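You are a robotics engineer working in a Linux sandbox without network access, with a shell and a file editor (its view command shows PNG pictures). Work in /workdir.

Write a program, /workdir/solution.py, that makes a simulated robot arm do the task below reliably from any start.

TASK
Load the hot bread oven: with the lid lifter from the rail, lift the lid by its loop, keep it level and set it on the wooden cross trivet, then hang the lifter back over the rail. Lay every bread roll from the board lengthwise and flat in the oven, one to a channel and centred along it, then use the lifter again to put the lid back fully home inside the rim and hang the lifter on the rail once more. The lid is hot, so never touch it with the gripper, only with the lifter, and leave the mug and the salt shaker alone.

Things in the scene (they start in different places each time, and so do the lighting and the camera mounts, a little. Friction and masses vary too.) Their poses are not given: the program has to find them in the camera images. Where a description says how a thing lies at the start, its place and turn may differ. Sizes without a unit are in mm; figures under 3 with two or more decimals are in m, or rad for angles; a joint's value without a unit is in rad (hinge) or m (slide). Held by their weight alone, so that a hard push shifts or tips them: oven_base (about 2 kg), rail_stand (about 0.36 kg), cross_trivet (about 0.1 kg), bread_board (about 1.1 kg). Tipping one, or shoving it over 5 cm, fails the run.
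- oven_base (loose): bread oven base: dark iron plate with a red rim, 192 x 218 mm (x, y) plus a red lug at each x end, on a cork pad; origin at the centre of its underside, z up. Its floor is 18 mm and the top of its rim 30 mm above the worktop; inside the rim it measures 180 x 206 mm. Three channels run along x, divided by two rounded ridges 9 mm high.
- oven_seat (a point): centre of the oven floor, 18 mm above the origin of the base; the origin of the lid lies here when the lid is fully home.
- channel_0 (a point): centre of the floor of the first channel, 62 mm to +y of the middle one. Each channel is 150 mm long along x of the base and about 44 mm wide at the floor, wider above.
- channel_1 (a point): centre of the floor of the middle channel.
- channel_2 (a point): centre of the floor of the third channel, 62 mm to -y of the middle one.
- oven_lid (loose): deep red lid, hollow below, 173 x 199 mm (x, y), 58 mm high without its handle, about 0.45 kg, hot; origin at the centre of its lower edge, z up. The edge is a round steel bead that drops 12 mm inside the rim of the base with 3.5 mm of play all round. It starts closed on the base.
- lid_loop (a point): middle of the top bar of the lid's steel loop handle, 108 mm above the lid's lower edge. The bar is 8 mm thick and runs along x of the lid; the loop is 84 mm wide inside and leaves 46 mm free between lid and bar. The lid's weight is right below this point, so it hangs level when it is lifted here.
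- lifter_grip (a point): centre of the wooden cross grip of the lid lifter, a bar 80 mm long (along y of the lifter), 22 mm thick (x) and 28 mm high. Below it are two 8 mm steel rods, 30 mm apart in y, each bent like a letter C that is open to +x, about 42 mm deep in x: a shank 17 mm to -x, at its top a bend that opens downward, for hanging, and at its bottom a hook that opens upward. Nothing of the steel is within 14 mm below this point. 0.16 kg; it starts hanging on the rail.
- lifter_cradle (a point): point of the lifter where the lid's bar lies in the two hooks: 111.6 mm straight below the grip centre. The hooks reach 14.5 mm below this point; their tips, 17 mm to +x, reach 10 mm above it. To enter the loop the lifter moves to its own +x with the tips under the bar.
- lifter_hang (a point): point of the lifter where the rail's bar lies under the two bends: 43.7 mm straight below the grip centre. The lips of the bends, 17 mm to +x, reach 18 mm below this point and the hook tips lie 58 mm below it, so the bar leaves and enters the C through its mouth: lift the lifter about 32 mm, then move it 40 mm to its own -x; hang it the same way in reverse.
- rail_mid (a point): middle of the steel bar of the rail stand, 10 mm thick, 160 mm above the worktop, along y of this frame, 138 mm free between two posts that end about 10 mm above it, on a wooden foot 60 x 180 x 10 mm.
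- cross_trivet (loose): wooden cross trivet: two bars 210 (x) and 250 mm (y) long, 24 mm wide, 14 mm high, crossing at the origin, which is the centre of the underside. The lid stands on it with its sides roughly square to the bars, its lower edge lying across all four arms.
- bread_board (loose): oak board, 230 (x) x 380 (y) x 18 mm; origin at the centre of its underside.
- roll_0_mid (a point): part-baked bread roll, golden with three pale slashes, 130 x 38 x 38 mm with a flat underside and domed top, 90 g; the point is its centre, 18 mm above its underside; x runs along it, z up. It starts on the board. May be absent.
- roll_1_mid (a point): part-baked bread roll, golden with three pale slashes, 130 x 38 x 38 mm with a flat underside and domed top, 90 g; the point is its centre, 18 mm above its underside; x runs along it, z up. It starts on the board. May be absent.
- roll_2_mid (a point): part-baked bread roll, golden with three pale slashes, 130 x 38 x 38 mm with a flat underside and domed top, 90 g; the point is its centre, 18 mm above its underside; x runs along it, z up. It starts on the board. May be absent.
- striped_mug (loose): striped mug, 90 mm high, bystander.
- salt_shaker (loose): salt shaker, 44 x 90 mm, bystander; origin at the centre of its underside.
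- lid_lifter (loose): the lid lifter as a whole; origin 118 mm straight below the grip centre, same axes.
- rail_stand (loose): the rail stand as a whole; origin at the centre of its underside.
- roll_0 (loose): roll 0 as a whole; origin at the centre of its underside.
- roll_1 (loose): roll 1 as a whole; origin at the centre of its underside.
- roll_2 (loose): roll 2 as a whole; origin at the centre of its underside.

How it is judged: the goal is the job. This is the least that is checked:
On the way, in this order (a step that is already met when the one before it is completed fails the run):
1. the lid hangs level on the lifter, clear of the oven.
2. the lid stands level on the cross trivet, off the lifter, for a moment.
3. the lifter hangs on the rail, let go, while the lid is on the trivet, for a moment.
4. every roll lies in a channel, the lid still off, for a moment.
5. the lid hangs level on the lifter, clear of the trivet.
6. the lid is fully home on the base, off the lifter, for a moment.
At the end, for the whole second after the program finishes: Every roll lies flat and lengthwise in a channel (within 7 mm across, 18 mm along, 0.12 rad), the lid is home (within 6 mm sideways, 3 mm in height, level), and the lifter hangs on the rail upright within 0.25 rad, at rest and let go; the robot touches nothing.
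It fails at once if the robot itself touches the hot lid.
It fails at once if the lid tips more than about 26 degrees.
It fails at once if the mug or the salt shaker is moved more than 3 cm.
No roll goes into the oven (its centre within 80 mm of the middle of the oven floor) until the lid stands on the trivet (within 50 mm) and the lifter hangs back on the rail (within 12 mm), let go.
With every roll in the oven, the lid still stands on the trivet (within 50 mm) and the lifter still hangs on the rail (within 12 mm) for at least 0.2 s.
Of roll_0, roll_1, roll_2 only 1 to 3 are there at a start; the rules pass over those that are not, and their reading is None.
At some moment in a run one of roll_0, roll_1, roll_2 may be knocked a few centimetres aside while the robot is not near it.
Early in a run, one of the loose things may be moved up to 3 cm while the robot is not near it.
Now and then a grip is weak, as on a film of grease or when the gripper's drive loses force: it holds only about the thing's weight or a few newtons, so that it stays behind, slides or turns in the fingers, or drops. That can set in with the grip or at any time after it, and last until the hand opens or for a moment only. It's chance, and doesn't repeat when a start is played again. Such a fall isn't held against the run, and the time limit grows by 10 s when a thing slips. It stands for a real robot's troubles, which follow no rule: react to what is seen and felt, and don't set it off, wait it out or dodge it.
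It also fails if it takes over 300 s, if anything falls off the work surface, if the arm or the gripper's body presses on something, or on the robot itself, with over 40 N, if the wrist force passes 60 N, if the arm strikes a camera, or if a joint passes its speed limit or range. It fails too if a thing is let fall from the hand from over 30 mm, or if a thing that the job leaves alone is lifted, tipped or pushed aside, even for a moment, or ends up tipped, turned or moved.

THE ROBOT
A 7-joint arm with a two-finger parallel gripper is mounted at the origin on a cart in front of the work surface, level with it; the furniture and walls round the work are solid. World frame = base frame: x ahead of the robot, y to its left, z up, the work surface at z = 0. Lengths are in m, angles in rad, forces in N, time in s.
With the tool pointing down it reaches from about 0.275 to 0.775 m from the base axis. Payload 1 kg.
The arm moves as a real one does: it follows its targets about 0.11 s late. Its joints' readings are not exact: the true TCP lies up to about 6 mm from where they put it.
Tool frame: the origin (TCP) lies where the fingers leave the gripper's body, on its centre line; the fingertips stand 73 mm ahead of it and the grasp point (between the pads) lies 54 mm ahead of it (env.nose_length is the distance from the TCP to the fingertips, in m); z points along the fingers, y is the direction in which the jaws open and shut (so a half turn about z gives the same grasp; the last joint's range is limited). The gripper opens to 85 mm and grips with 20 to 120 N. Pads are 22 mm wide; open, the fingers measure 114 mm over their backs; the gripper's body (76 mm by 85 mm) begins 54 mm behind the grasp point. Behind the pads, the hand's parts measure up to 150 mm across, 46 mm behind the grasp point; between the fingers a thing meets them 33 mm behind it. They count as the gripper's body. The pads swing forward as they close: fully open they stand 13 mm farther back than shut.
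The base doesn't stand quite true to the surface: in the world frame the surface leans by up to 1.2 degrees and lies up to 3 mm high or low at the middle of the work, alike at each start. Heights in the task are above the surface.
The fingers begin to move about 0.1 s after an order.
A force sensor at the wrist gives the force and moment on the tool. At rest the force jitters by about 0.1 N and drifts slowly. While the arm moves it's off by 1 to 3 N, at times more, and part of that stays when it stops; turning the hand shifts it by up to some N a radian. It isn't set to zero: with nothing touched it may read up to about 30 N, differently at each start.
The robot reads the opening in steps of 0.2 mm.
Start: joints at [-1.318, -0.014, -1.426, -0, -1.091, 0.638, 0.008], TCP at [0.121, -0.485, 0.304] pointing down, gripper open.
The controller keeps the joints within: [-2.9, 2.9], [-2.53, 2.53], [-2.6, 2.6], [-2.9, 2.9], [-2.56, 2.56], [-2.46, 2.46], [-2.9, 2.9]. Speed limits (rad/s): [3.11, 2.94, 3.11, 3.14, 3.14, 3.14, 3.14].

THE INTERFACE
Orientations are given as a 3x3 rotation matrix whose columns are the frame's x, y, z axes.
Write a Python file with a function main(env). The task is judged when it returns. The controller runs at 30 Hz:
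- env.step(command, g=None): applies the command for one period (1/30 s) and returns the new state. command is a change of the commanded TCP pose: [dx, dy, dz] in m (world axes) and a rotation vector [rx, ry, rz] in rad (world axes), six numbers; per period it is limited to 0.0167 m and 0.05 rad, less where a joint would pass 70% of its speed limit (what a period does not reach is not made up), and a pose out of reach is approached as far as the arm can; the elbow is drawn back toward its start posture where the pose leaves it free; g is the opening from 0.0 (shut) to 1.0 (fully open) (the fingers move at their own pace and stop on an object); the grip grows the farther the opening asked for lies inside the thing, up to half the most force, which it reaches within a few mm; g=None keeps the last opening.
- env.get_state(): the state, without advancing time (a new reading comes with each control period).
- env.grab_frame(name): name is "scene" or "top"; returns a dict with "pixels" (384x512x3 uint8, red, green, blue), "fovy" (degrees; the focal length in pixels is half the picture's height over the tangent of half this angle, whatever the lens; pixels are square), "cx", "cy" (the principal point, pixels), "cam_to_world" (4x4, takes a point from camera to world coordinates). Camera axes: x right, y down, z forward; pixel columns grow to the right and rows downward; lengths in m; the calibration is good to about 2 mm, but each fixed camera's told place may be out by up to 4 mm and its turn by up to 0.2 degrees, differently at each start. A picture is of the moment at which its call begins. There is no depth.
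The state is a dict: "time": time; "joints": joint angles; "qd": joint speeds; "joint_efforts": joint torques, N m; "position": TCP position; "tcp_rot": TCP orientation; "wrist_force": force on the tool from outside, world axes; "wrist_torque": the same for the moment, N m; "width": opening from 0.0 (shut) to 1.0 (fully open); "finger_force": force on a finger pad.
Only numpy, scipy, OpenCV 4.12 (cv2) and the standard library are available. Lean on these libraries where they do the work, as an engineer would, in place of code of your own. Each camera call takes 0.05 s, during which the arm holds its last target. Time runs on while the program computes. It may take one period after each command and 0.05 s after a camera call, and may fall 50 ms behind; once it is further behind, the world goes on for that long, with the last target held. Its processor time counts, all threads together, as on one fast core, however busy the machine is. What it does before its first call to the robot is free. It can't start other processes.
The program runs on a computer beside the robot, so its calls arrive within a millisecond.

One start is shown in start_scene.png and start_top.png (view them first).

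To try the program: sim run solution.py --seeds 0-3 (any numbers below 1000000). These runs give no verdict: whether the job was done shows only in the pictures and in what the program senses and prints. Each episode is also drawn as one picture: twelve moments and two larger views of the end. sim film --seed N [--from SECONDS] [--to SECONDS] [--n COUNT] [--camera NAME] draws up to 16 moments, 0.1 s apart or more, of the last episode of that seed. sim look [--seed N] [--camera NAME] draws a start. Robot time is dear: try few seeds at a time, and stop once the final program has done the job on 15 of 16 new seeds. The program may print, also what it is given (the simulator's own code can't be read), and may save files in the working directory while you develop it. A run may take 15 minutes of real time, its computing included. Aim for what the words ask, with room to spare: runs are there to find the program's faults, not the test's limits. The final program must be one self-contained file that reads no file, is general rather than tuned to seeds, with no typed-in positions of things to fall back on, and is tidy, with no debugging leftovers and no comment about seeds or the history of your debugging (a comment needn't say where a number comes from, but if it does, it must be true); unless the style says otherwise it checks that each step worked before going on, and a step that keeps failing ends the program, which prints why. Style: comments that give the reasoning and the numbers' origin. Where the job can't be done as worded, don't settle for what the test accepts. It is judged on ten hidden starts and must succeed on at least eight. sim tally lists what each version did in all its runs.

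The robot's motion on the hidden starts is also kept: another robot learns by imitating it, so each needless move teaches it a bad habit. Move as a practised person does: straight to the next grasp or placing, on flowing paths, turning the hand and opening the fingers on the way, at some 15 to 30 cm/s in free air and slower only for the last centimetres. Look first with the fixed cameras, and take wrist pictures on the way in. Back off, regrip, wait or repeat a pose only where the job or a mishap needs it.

View /workdir/start_scene.png

View /workdir/start_top.png

```bash
cd /workdir; ls -la; sim --help; sim run --help; sim look --help; sim film --help; nproc; python3 -c "import numpy, scipy, cv2; print(numpy.__version__, scipy.__version__, cv2.__version__)"; python3 -c "import matplotlib"
```

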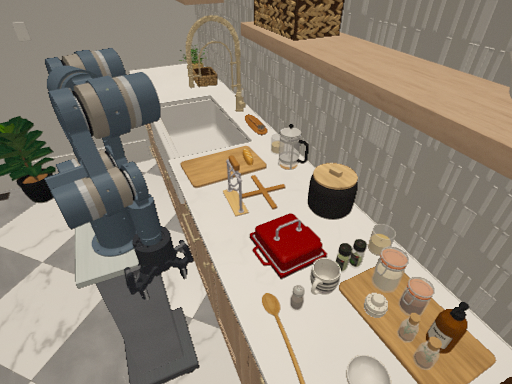

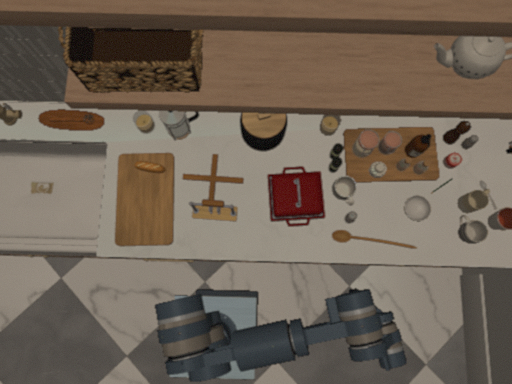

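```text
total 612
drwxr-xr-x  3 agent agent   4096 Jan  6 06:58 .
drwxr-xr-x 23 root  root    4096 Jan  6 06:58 ..
drwxr-xr-x  2 agent agent   4096 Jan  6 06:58 pics
-rw-r--r--  1 agent agent 315413 Jan  1  1970 start_scene.png
-rw-r--r--  1 agent agent 294295 Jan  1  1970 start_top.png
usage: sim [-h] {run,look,film,tally} ...

positional arguments:
  {run,look,film,tally}

options:
  -h, --help            show this help message and exit
usage: sim run [-h] [--seeds SEEDS] [--film] program

positional arguments:
  program

options:
  -h, --help     show this help message and exit
  --seeds SEEDS
  --film
usage: sim look [-h] [--seed SEED] [--camera CAMERA]

options:
  -h, --help       show this help message and exit
  --seed SEED
  --camera CAMERA
usage: sim film [-h] [--seed SEED] [--from START] [--to STOP] [--n N]
                [--camera CAMERA]

options:
  -h, --help       show this help message and exit
  --seed SEED
  --from START
  --to STOP
  --n N
  --camera CAMERA
4
2.3.5 1.16.1 4.12.0
Traceback (most recent call last):
  File "<string>", line 1, in <module>
    import matplotlib
ModuleNotFoundError: No module named 'matplotlib'
```

```bash
cd /workdir; mkdir -p data; cat > probe.py <<'E'
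import numpy as np, pickle, os, time
def main(env):
    s=env.get_state()
    print({k:np.round(v,4).tolist() for k,v in s.items()})
    print([a for a in dir(env) if not a.startswith('_')], env.nose_length)
    d={}
    for n in ('scene','top'):
        f=env.grab_frame(n); d[n]=f
        print(n,{k:np.round(v,4).tolist() for k,v in f.items() if k!='pixels'})
    d['top2']=env.grab_frame('top')
    d['scene2']=env.grab_frame('scene')
    d['state']=s
    i=0
    while os.path.exists(f'data/p{i}.pkl'): i+=1
    pickle.dump(d,open(f'data/p{i}.pkl','wb'))
    print('saved',i)
E
time sim run probe.py --seeds 0-1; ls data pics
```

```text
seed 0: ran (1.5 s)
  peaks (forces smoothed over 0.04 s; joint_speed as a share of its limit): {'wrist_N': 0.05, 'joint_speed': 0.0}
  printed:
    {'time': 0.0, 'joints': [-1.3184, -0.0138, -1.4267, 0.0001, -1.0915, 0.6384, 0.0076], 'qd': [-0.0026, -0.0011, -0.0019, -0.0001, 0.0008, 0.0038, 0.0003], 'joint_efforts': [-0.3686, -35.4649, 36.5695, -1.3476, 1.9338, 0.0062, 0.055], 'position': [0.1211, -0.4849, 0.3033], 'tcp_rot': [[0.2423, -0.9702, -0.0003], [-0.9702, -0.2423, 0.0012], [-0.0013, -0.0001, -1.0]], 'wrist_force': [2.8105, 5.4003, -9.0454], 'wrist_torque': [0.1831, -0.0114, 0.0476], 'finger_force': 0.0, 'width': 1.0004}
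    ['IKError', 'get_state', 'grab_frame', 'nose_length', 'step'] 0.0726
    scene {'fovy': 62.3904, 'cx': 253.2268, 'cy': 195.334, 'cam_to_world': [[0.9069, -0.2699, 0.3235, 0.1178], [-0.4208, -0.5434, 0.7264, -0.9994], [-0.0203, -0.7949, -0.6064, 0.8554], [0.0, 0.0, 0.0, 1.0]]}
    top {'fovy': 47.7726, 'cx': 250.1144, 'cy': 194.3221, 'cam_to_world': [[-0.0018, -0.9769, 0.2137, 0.1858], [-1.0, 0.0031, 0.0057, -0.1221], [-0.0063, -0.2137, -0.9769, 1.6944], [0.0, 0.0, 0.0, 1.0]]}
    saved 1
seed 1: ran (1.5 s)
  peaks (forces smoothed over 0.04 s; joint_speed as a share of its limit): {'wrist_N': 0.05, 'joint_speed': 0.0}
  printed:
    {'time': 0.0, 'joints': [-1.3184, -0.0137, -1.4268, 0.0, -1.0915, 0.6384, 0.0076], 'qd': [-0.0023, -0.0001, 0.0031, 0.0022, 0.0011, 0.0018, 0.0011], 'joint_efforts': [-0.3606, -35.4053, 36.5982, -1.2766, 1.9869, 0.0291, 0.054], 'position': [0.1211, -0.4849, 0.3033], 'tcp_rot': [[0.2424, -0.9702, -0.0003], [-0.9702, -0.2424, 0.0013], [-0.0013, -0.0, -1.0]], 'wrist_force': [0.8038, -5.1494, -2.3325], 'wrist_torque': [0.0166, -0.0168, 0.0209], 'finger_force': 0.0, 'width': 1.0004}
    ['IKError', 'get_state', 'grab_frame', 'nose_length', 'step'] 0.0726
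    scene {'fovy': 62.3904, 'cx': 253.2268, 'cy': 195.334, 'cam_to_world': [[0.9068, -0.2531, 0.3371, 0.1331], [-0.4216, -0.5495, 0.7214, -0.9816], [0.0026, -0.7963, -0.605, 0.8602], [0.0, 0.0, 0.0, 1.0]]}
    top {'fovy': 47.7726, 'cx': 250.1144, 'cy': 194.3221, 'cam_to_world': [[-0.0191, -0.9809, 0.1937, 0.1881], [-0.9998, 0.0196, 0.0011, -0.1336], [-0.0049, -0.1936, -0.9811, 1.6914], [0.0, 0.0, 0.0, 1.0]]}
    saved 0
2 run
data:
p0.pkl
p1.pkl

pics:

real	0m29.376s
user	0m0.063s
sys	0m0.032s
```

```bash
cd /workdir; rm data/*; cat > probe.py <<'E'
import numpy as np, pickle
def main(env):
    s=env.get_state()
    d={'state':s}
    for n in ('scene','top'):
        d[n]=[env.grab_frame(n) for _ in range(4)]
    key='%08d'%int(abs(d['top'][0]['cam_to_world'][0,3])*1e8)
    pickle.dump(d,open(f'data/k{key}.pkl','wb'))
    print('KEY',key)
E
cat > ren.py <<'E'
import sys,re,os
seed=None
for l in sys.stdin:
    m=re.match(r'seed (\d+):',l)
    if m: seed=m.group(1)
    m=re.search(r'KEY (\d+)',l)
    if m: os.rename(f'data/k{m.group(1)}.pkl',f'data/s{seed}.pkl')
E
time sim run probe.py --seeds 0-15 | python3 ren.py; ls data pics; sim look --seed 2 --camera top; sim look --seed 2; sim tally
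```

```text
data:
s0.pkl
s1.pkl
s10.pkl
s11.pkl
s12.pkl
s13.pkl
s14.pkl
s15.pkl
s2.pkl
s3.pkl
s4.pkl
s5.pkl
s6.pkl
s7.pkl
s8.pkl
s9.pkl

pics:
picture: /workdir/pics/look_1.png
picture: /workdir/pics/look_2.png
version 1, probe.py: 2 runs, on seeds 0-1; peak wrist force 0 N, highest fall 0 mm, largest shift of a thing to be left alone 0 mm
version 2, probe.py: 16 runs, on seeds 0-15; peak wrist force 0 N, highest fall 0 mm, largest shift of a thing to be left alone 0 mm
The program as it stands hasn't run.

real	1m53.766s
user	0m0.106s
sys	0m0.073s
```

```bash
cd /workdir; cat > mont.py <<'E'
import pickle,cv2,numpy as np
for cam,(x0,y0,x1,y1) in (('top',(80,120,400,280)),('scene',(140,130,380,330))):
  for g in range(2):
    ims=[]
    for s in range(g*8,g*8+8):
        d=pickle.load(open(f'data/s{s}.pkl','rb'))
        im=d[cam][0]['pixels'][y0:y1,x0:x1,::-1]
        im=cv2.resize(im,None,fx=2.5 if cam=='top' else 2,fy=2.5 if cam=='top' else 2,interpolation=cv2.INTER_CUBIC)
        cv2.putText(im,str(s),(5,20),0,.7,(0,255,0),2)
        ims.append(im)
    n=2 if cam=='top' else 4
    cv2.imwrite(f'pics/m_{cam}{g}.png',np.vstack([np.hstack(ims[i:i+n]) for i in range(0,8,n)]))
d=pickle.load(open(f'data/s0.pkl','rb'))
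for c in('top','scene'):
  a=d[c][0]['pixels'].astype(float);b=d[c][1]['pixels'].astype(float);print((a-b).std())
E
python3 mont.py
```

View /workdir/pics/m_top0.png

View /workdir/pics/m_scene0.png

View /workdir/pics/look_2.png

```text
2.5328396680017202
1.6657717232107254
```

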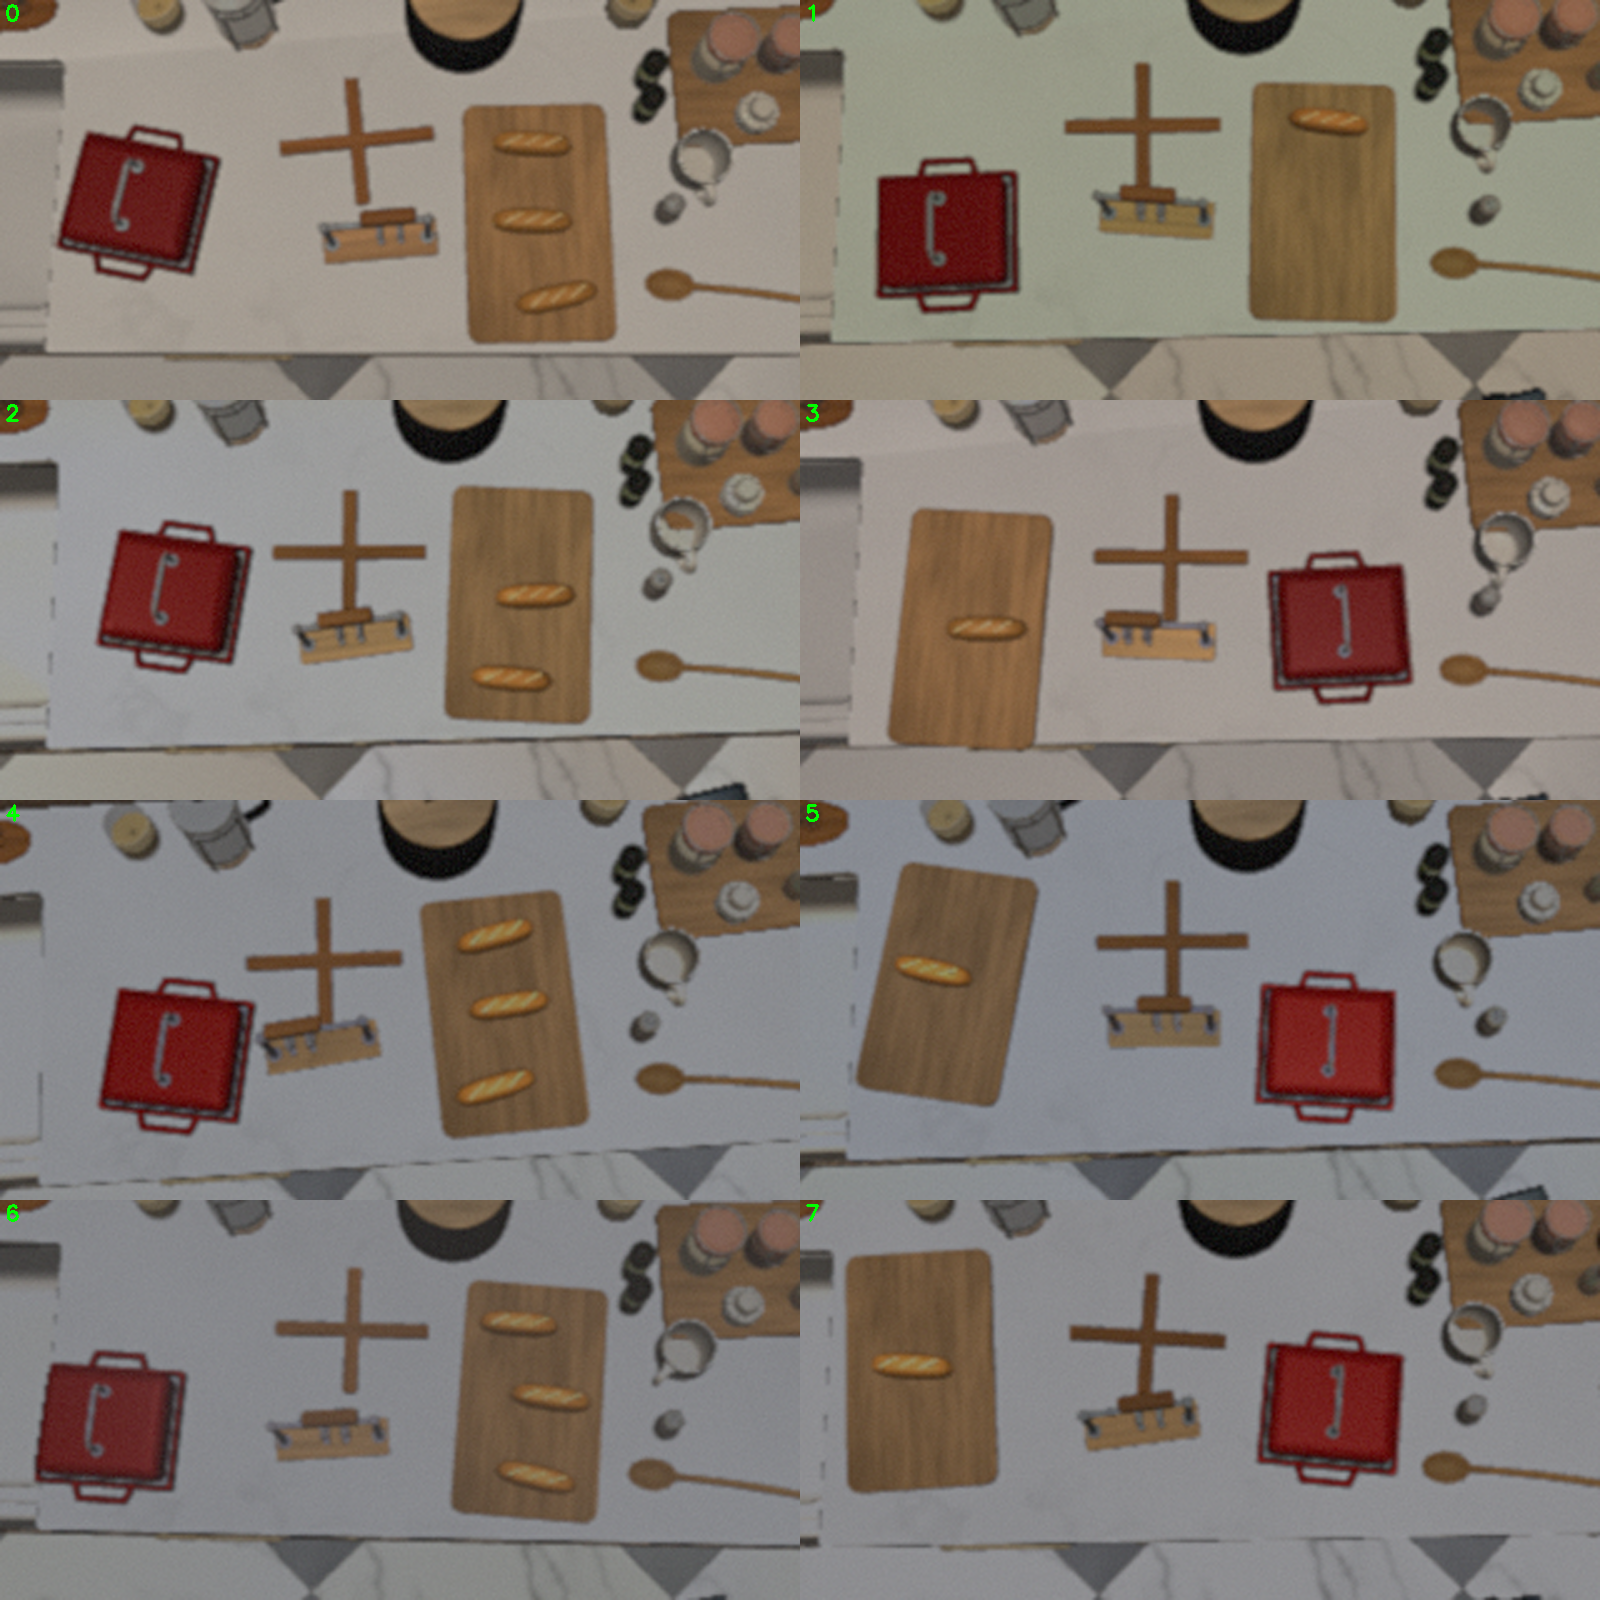

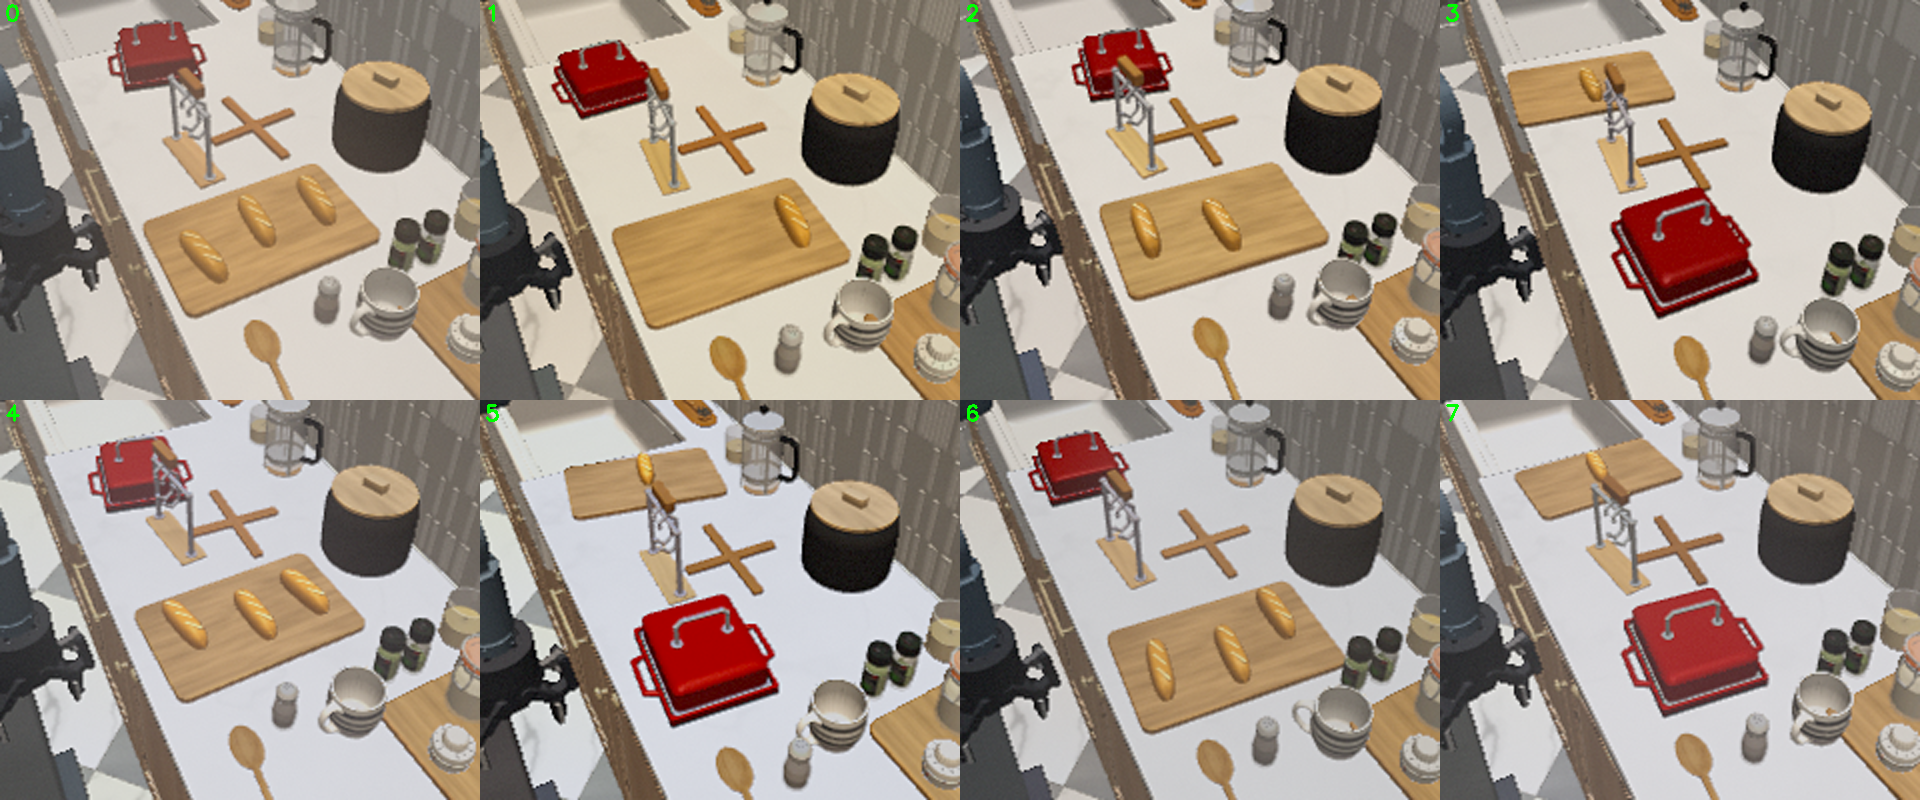

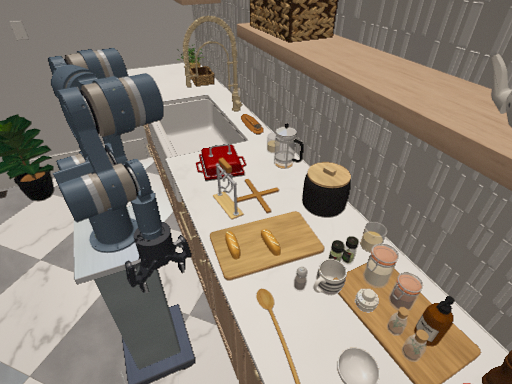

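```bash
cd /workdir; cat > zoom.py <<'E'
import pickle,cv2,numpy as np
def avg(s,c):
    d=pickle.load(open(f'data/s{s}.pkl','rb'))
    return np.mean([f['pixels'] for f in d[c]],0)[...,::-1].astype(np.uint8)
ims=[]
for s in (0,5,6,3):
    a=avg(s,'scene')[140:230,200:290]; b=avg(s,'top')[145:235,185:275]
    ims.append(np.vstack([cv2.resize(x,None,fx=5,fy=5,interpolation=cv2.INTER_CUBIC) for x in (a,b)]))
cv2.imwrite('pics/z.png',np.hstack(ims))
a=avg(5,'scene')[215:305,205:305]; b=avg(5,'top')[175:265,250:350]
cv2.imwrite('pics/z2.png',np.hstack([cv2.resize(x,None,fx=9,fy=9,interpolation=cv2.INTER_CUBIC) for x in (a,b)]))
E
python3 zoom.py
```

View /workdir/pics/m_top1.png

View /workdir/pics/z.png

View /workdir/pics/z2.png

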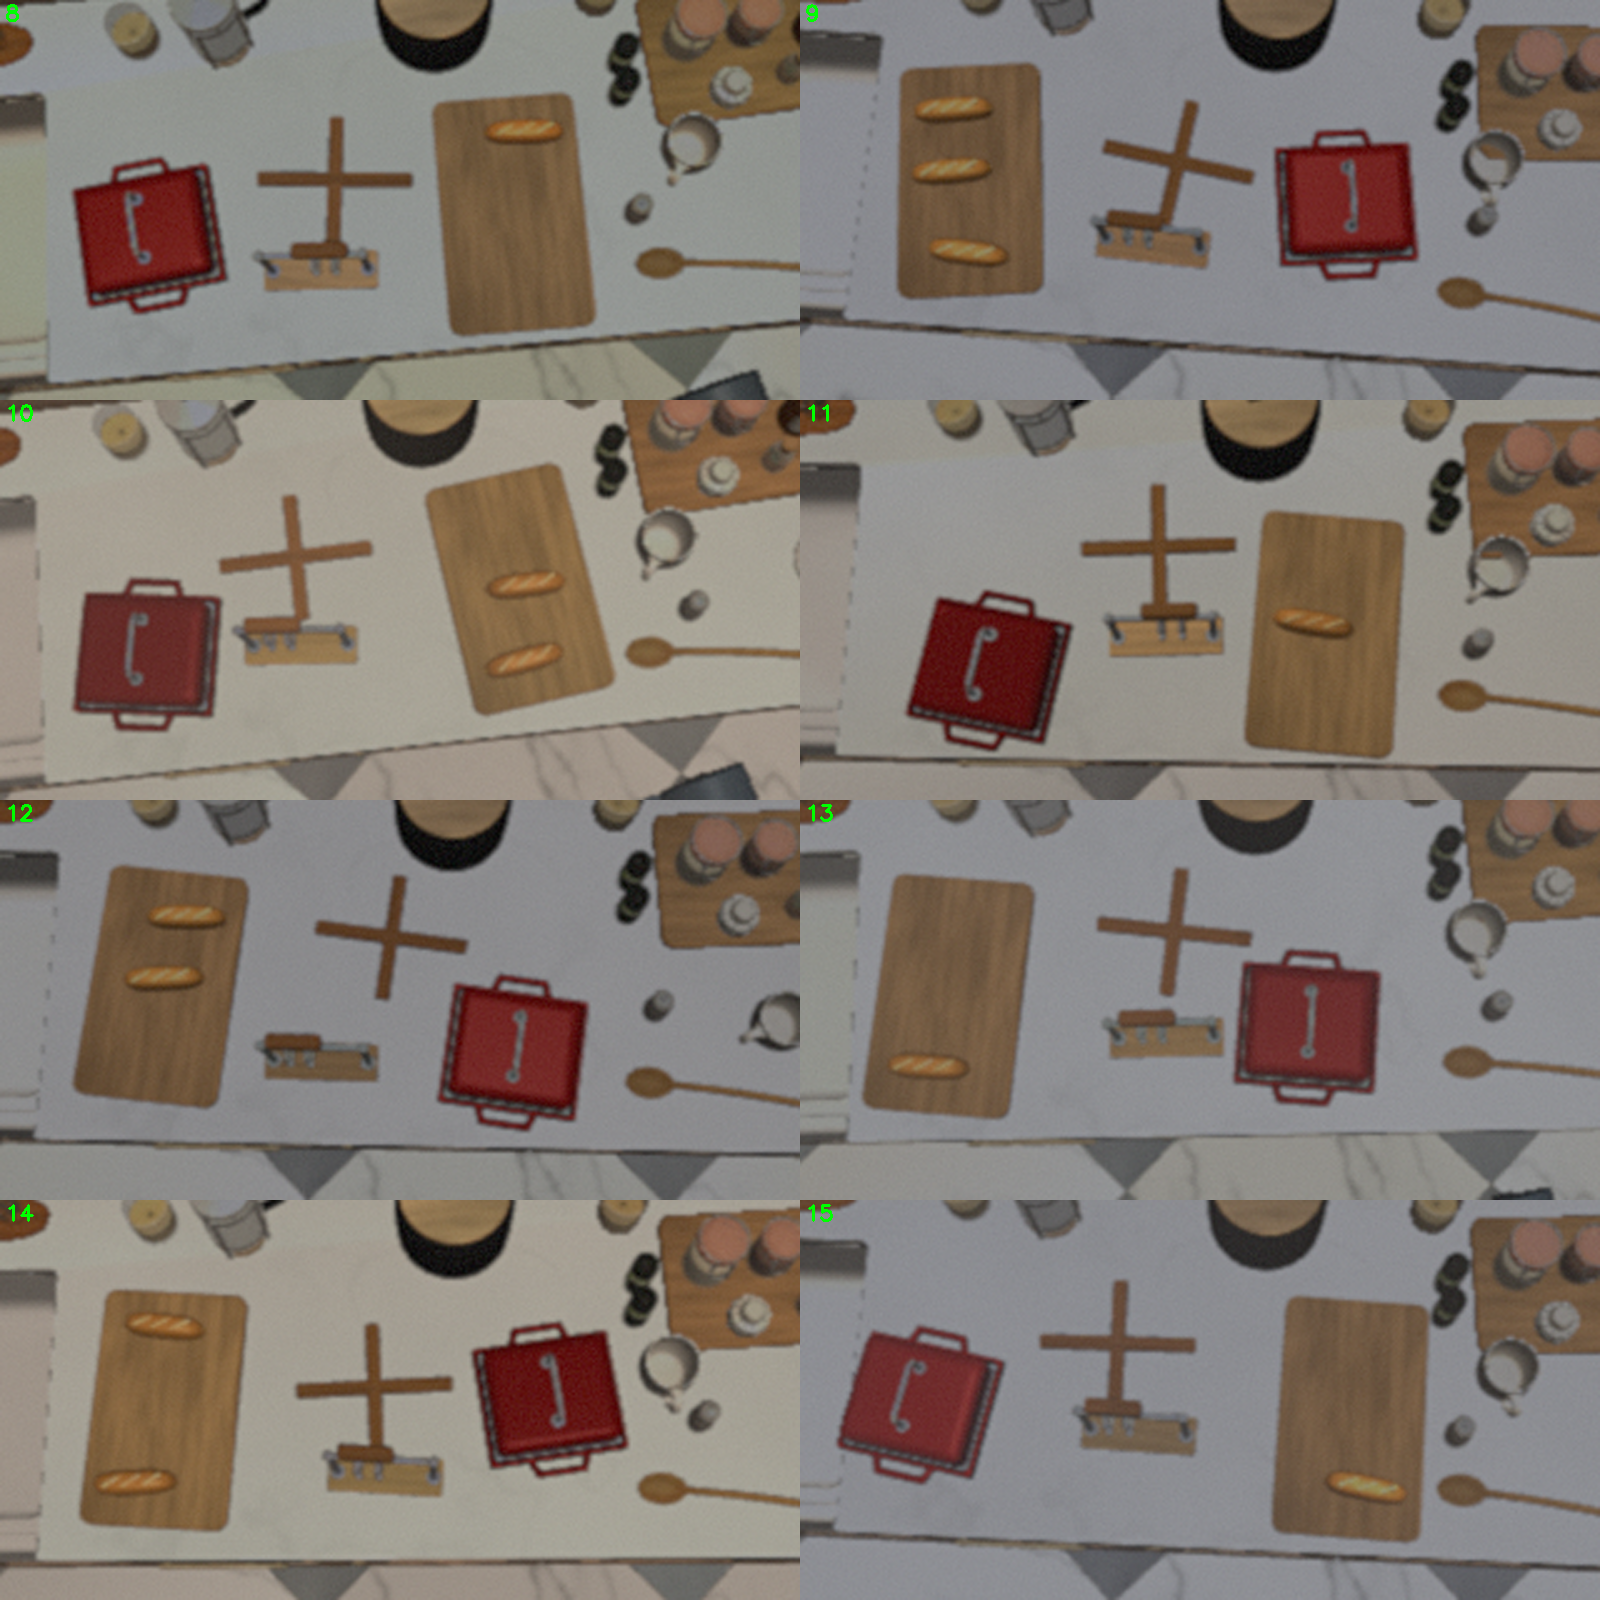

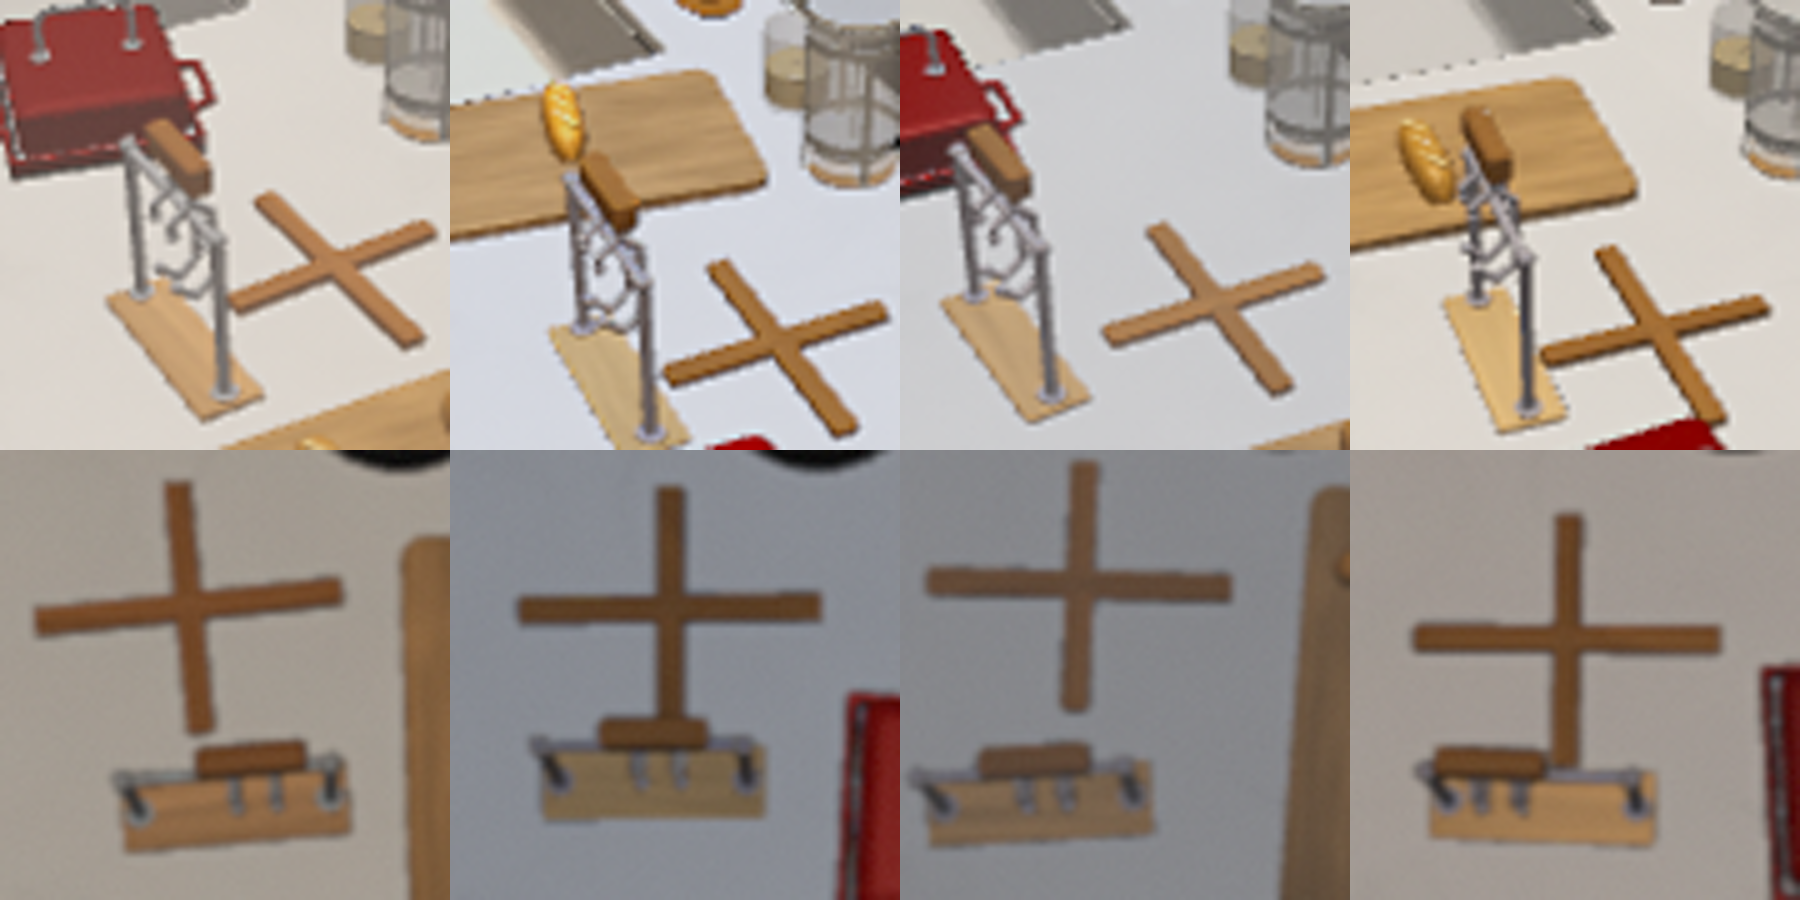

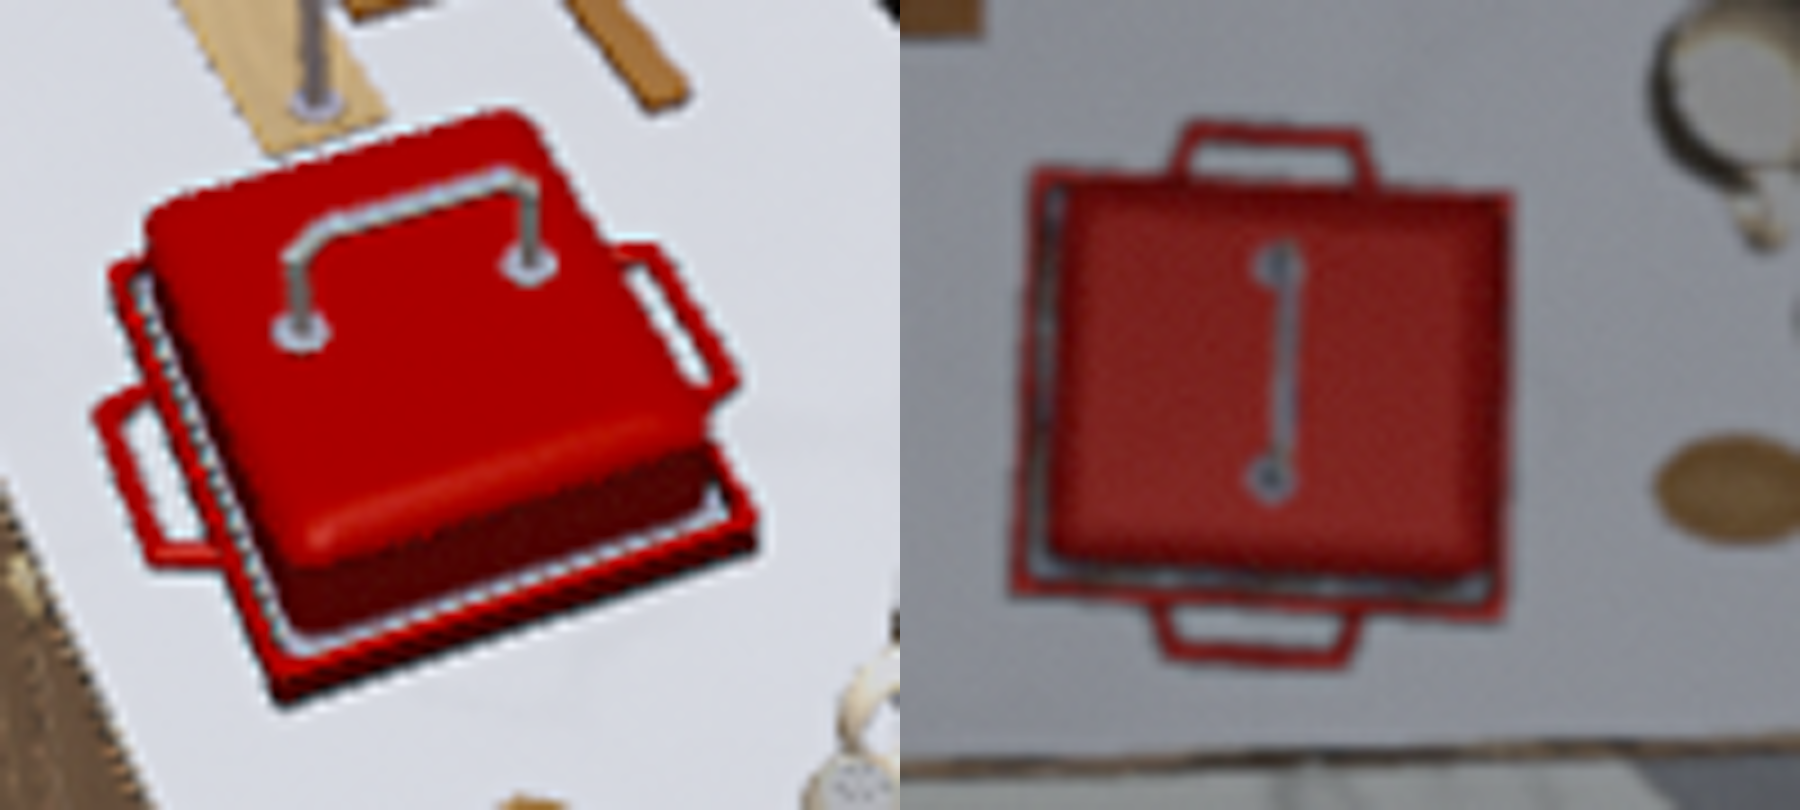

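```bash
cd /workdir; cat > dist.py <<'E'
import pickle,cv2,numpy as np
def load(s,c):
    d=pickle.load(open(f'data/s{s}.pkl','rb'))
    return np.mean([f['pixels'] for f in d[c]],0).astype(np.float32), d[c][0]
for s in (0,):
    a,f=load(s,'top'); b,_=load(s,'scene')
    cv2.imwrite('pics/z.png',np.vstack([cv2.resize(x[...,::-1],None,fx=2.5,fy=2.5,interpolation=cv2.INTER_CUBIC) for x in (a,b)]))
for s in range(16):
    a,f=load(s,'top'); _,g=load(s,'scene'); print(s,np.round(f['cam_to_world'][:3,3],3),f['fovy'],f['cx'],f['cy'],np.round(g['cam_to_world'][:3,3],3),g['fovy'],g['cx'])
E
python3 dist.py
```

View /workdir/pics/z.png

```text
0 [ 0.186 -0.122  1.694] 47.772602333892024 250.11438506813084 194.32214048527484 [ 0.118 -0.999  0.855] 62.39040735242083 253.22683490749742
1 [ 0.188 -0.134  1.691] 47.772602333892024 250.11438506813084 194.32214048527484 [ 0.133 -0.982  0.86 ] 62.39040735242083 253.22683490749742
2 [ 0.172 -0.14   1.718] 47.772602333892024 250.11438506813084 194.32214048527484 [ 0.114 -1.001  0.866] 62.39040735242083 253.22683490749742
3 [ 0.188 -0.141  1.713] 47.772602333892024 250.11438506813084 194.32214048527484 [ 0.123 -0.99   0.87 ] 62.39040735242083 253.22683490749742
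4 [ 0.19  -0.134  1.689] 47.772602333892024 250.11438506813084 194.32214048527484 [ 0.129 -0.978  0.88 ] 62.39040735242083 253.22683490749742
5 [ 0.162 -0.134  1.719] 47.772602333892024 250.11438506813084 194.32214048527484 [ 0.122 -0.973  0.859] 62.39040735242083 253.22683490749742
6 [ 0.171 -0.153  1.715] 47.772602333892024 250.11438506813084 194.32214048527484 [ 0.135 -0.973  0.882] 62.39040735242083 253.22683490749742
7 [ 0.189 -0.122  1.687] 47.772602333892024 250.11438506813084 194.32214048527484 [ 0.105 -0.994  0.855] 62.39040735242083 253.22683490749742
8 [ 0.162 -0.127  1.709] 47.772602333892024 250.11438506813084 194.32214048527484 [ 0.101 -0.984  0.878] 62.39040735242083 253.22683490749742
9 [ 0.158 -0.14   1.716] 47.772602333892024 250.11438506813084 194.32214048527484 [ 0.116 -0.969  0.857] 62.39040735242083 253.22683490749742
10 [ 0.176 -0.137  1.721] 47.772602333892024 250.11438506813084 194.32214048527484 [ 0.105 -0.98   0.855] 62.39040735242083 253.22683490749742
11 [ 0.166 -0.136  1.688] 47.772602333892024 250.11438506813084 194.32214048527484 [ 0.105 -0.976  0.878] 62.39040735242083 253.22683490749742
12 [ 0.17  -0.143  1.72 ] 47.772602333892024 250.11438506813084 194.32214048527484 [ 0.134 -0.986  0.872] 62.39040735242083 253.22683490749742
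13 [ 0.188 -0.15   1.696] 47.772602333892024 250.11438506813084 194.32214048527484 [ 0.124 -0.985  0.859] 62.39040735242083 253.22683490749742
14 [ 0.164 -0.14   1.688] 47.772602333892024 250.11438506813084 194.32214048527484 [ 0.124 -0.985  0.855] 62.39040735242083 253.22683490749742
15 [ 0.166 -0.151  1.687] 47.772602333892024 250.11438506813084 194.32214048527484 [ 0.1   -0.986  0.854] 62.39040735242083 253.22683490749742
[ WARN:0@1.312] global loadsave.cpp:1063 imwrite_ Unsupported depth image for selected encoder is fallbacked to CV_8U.
```

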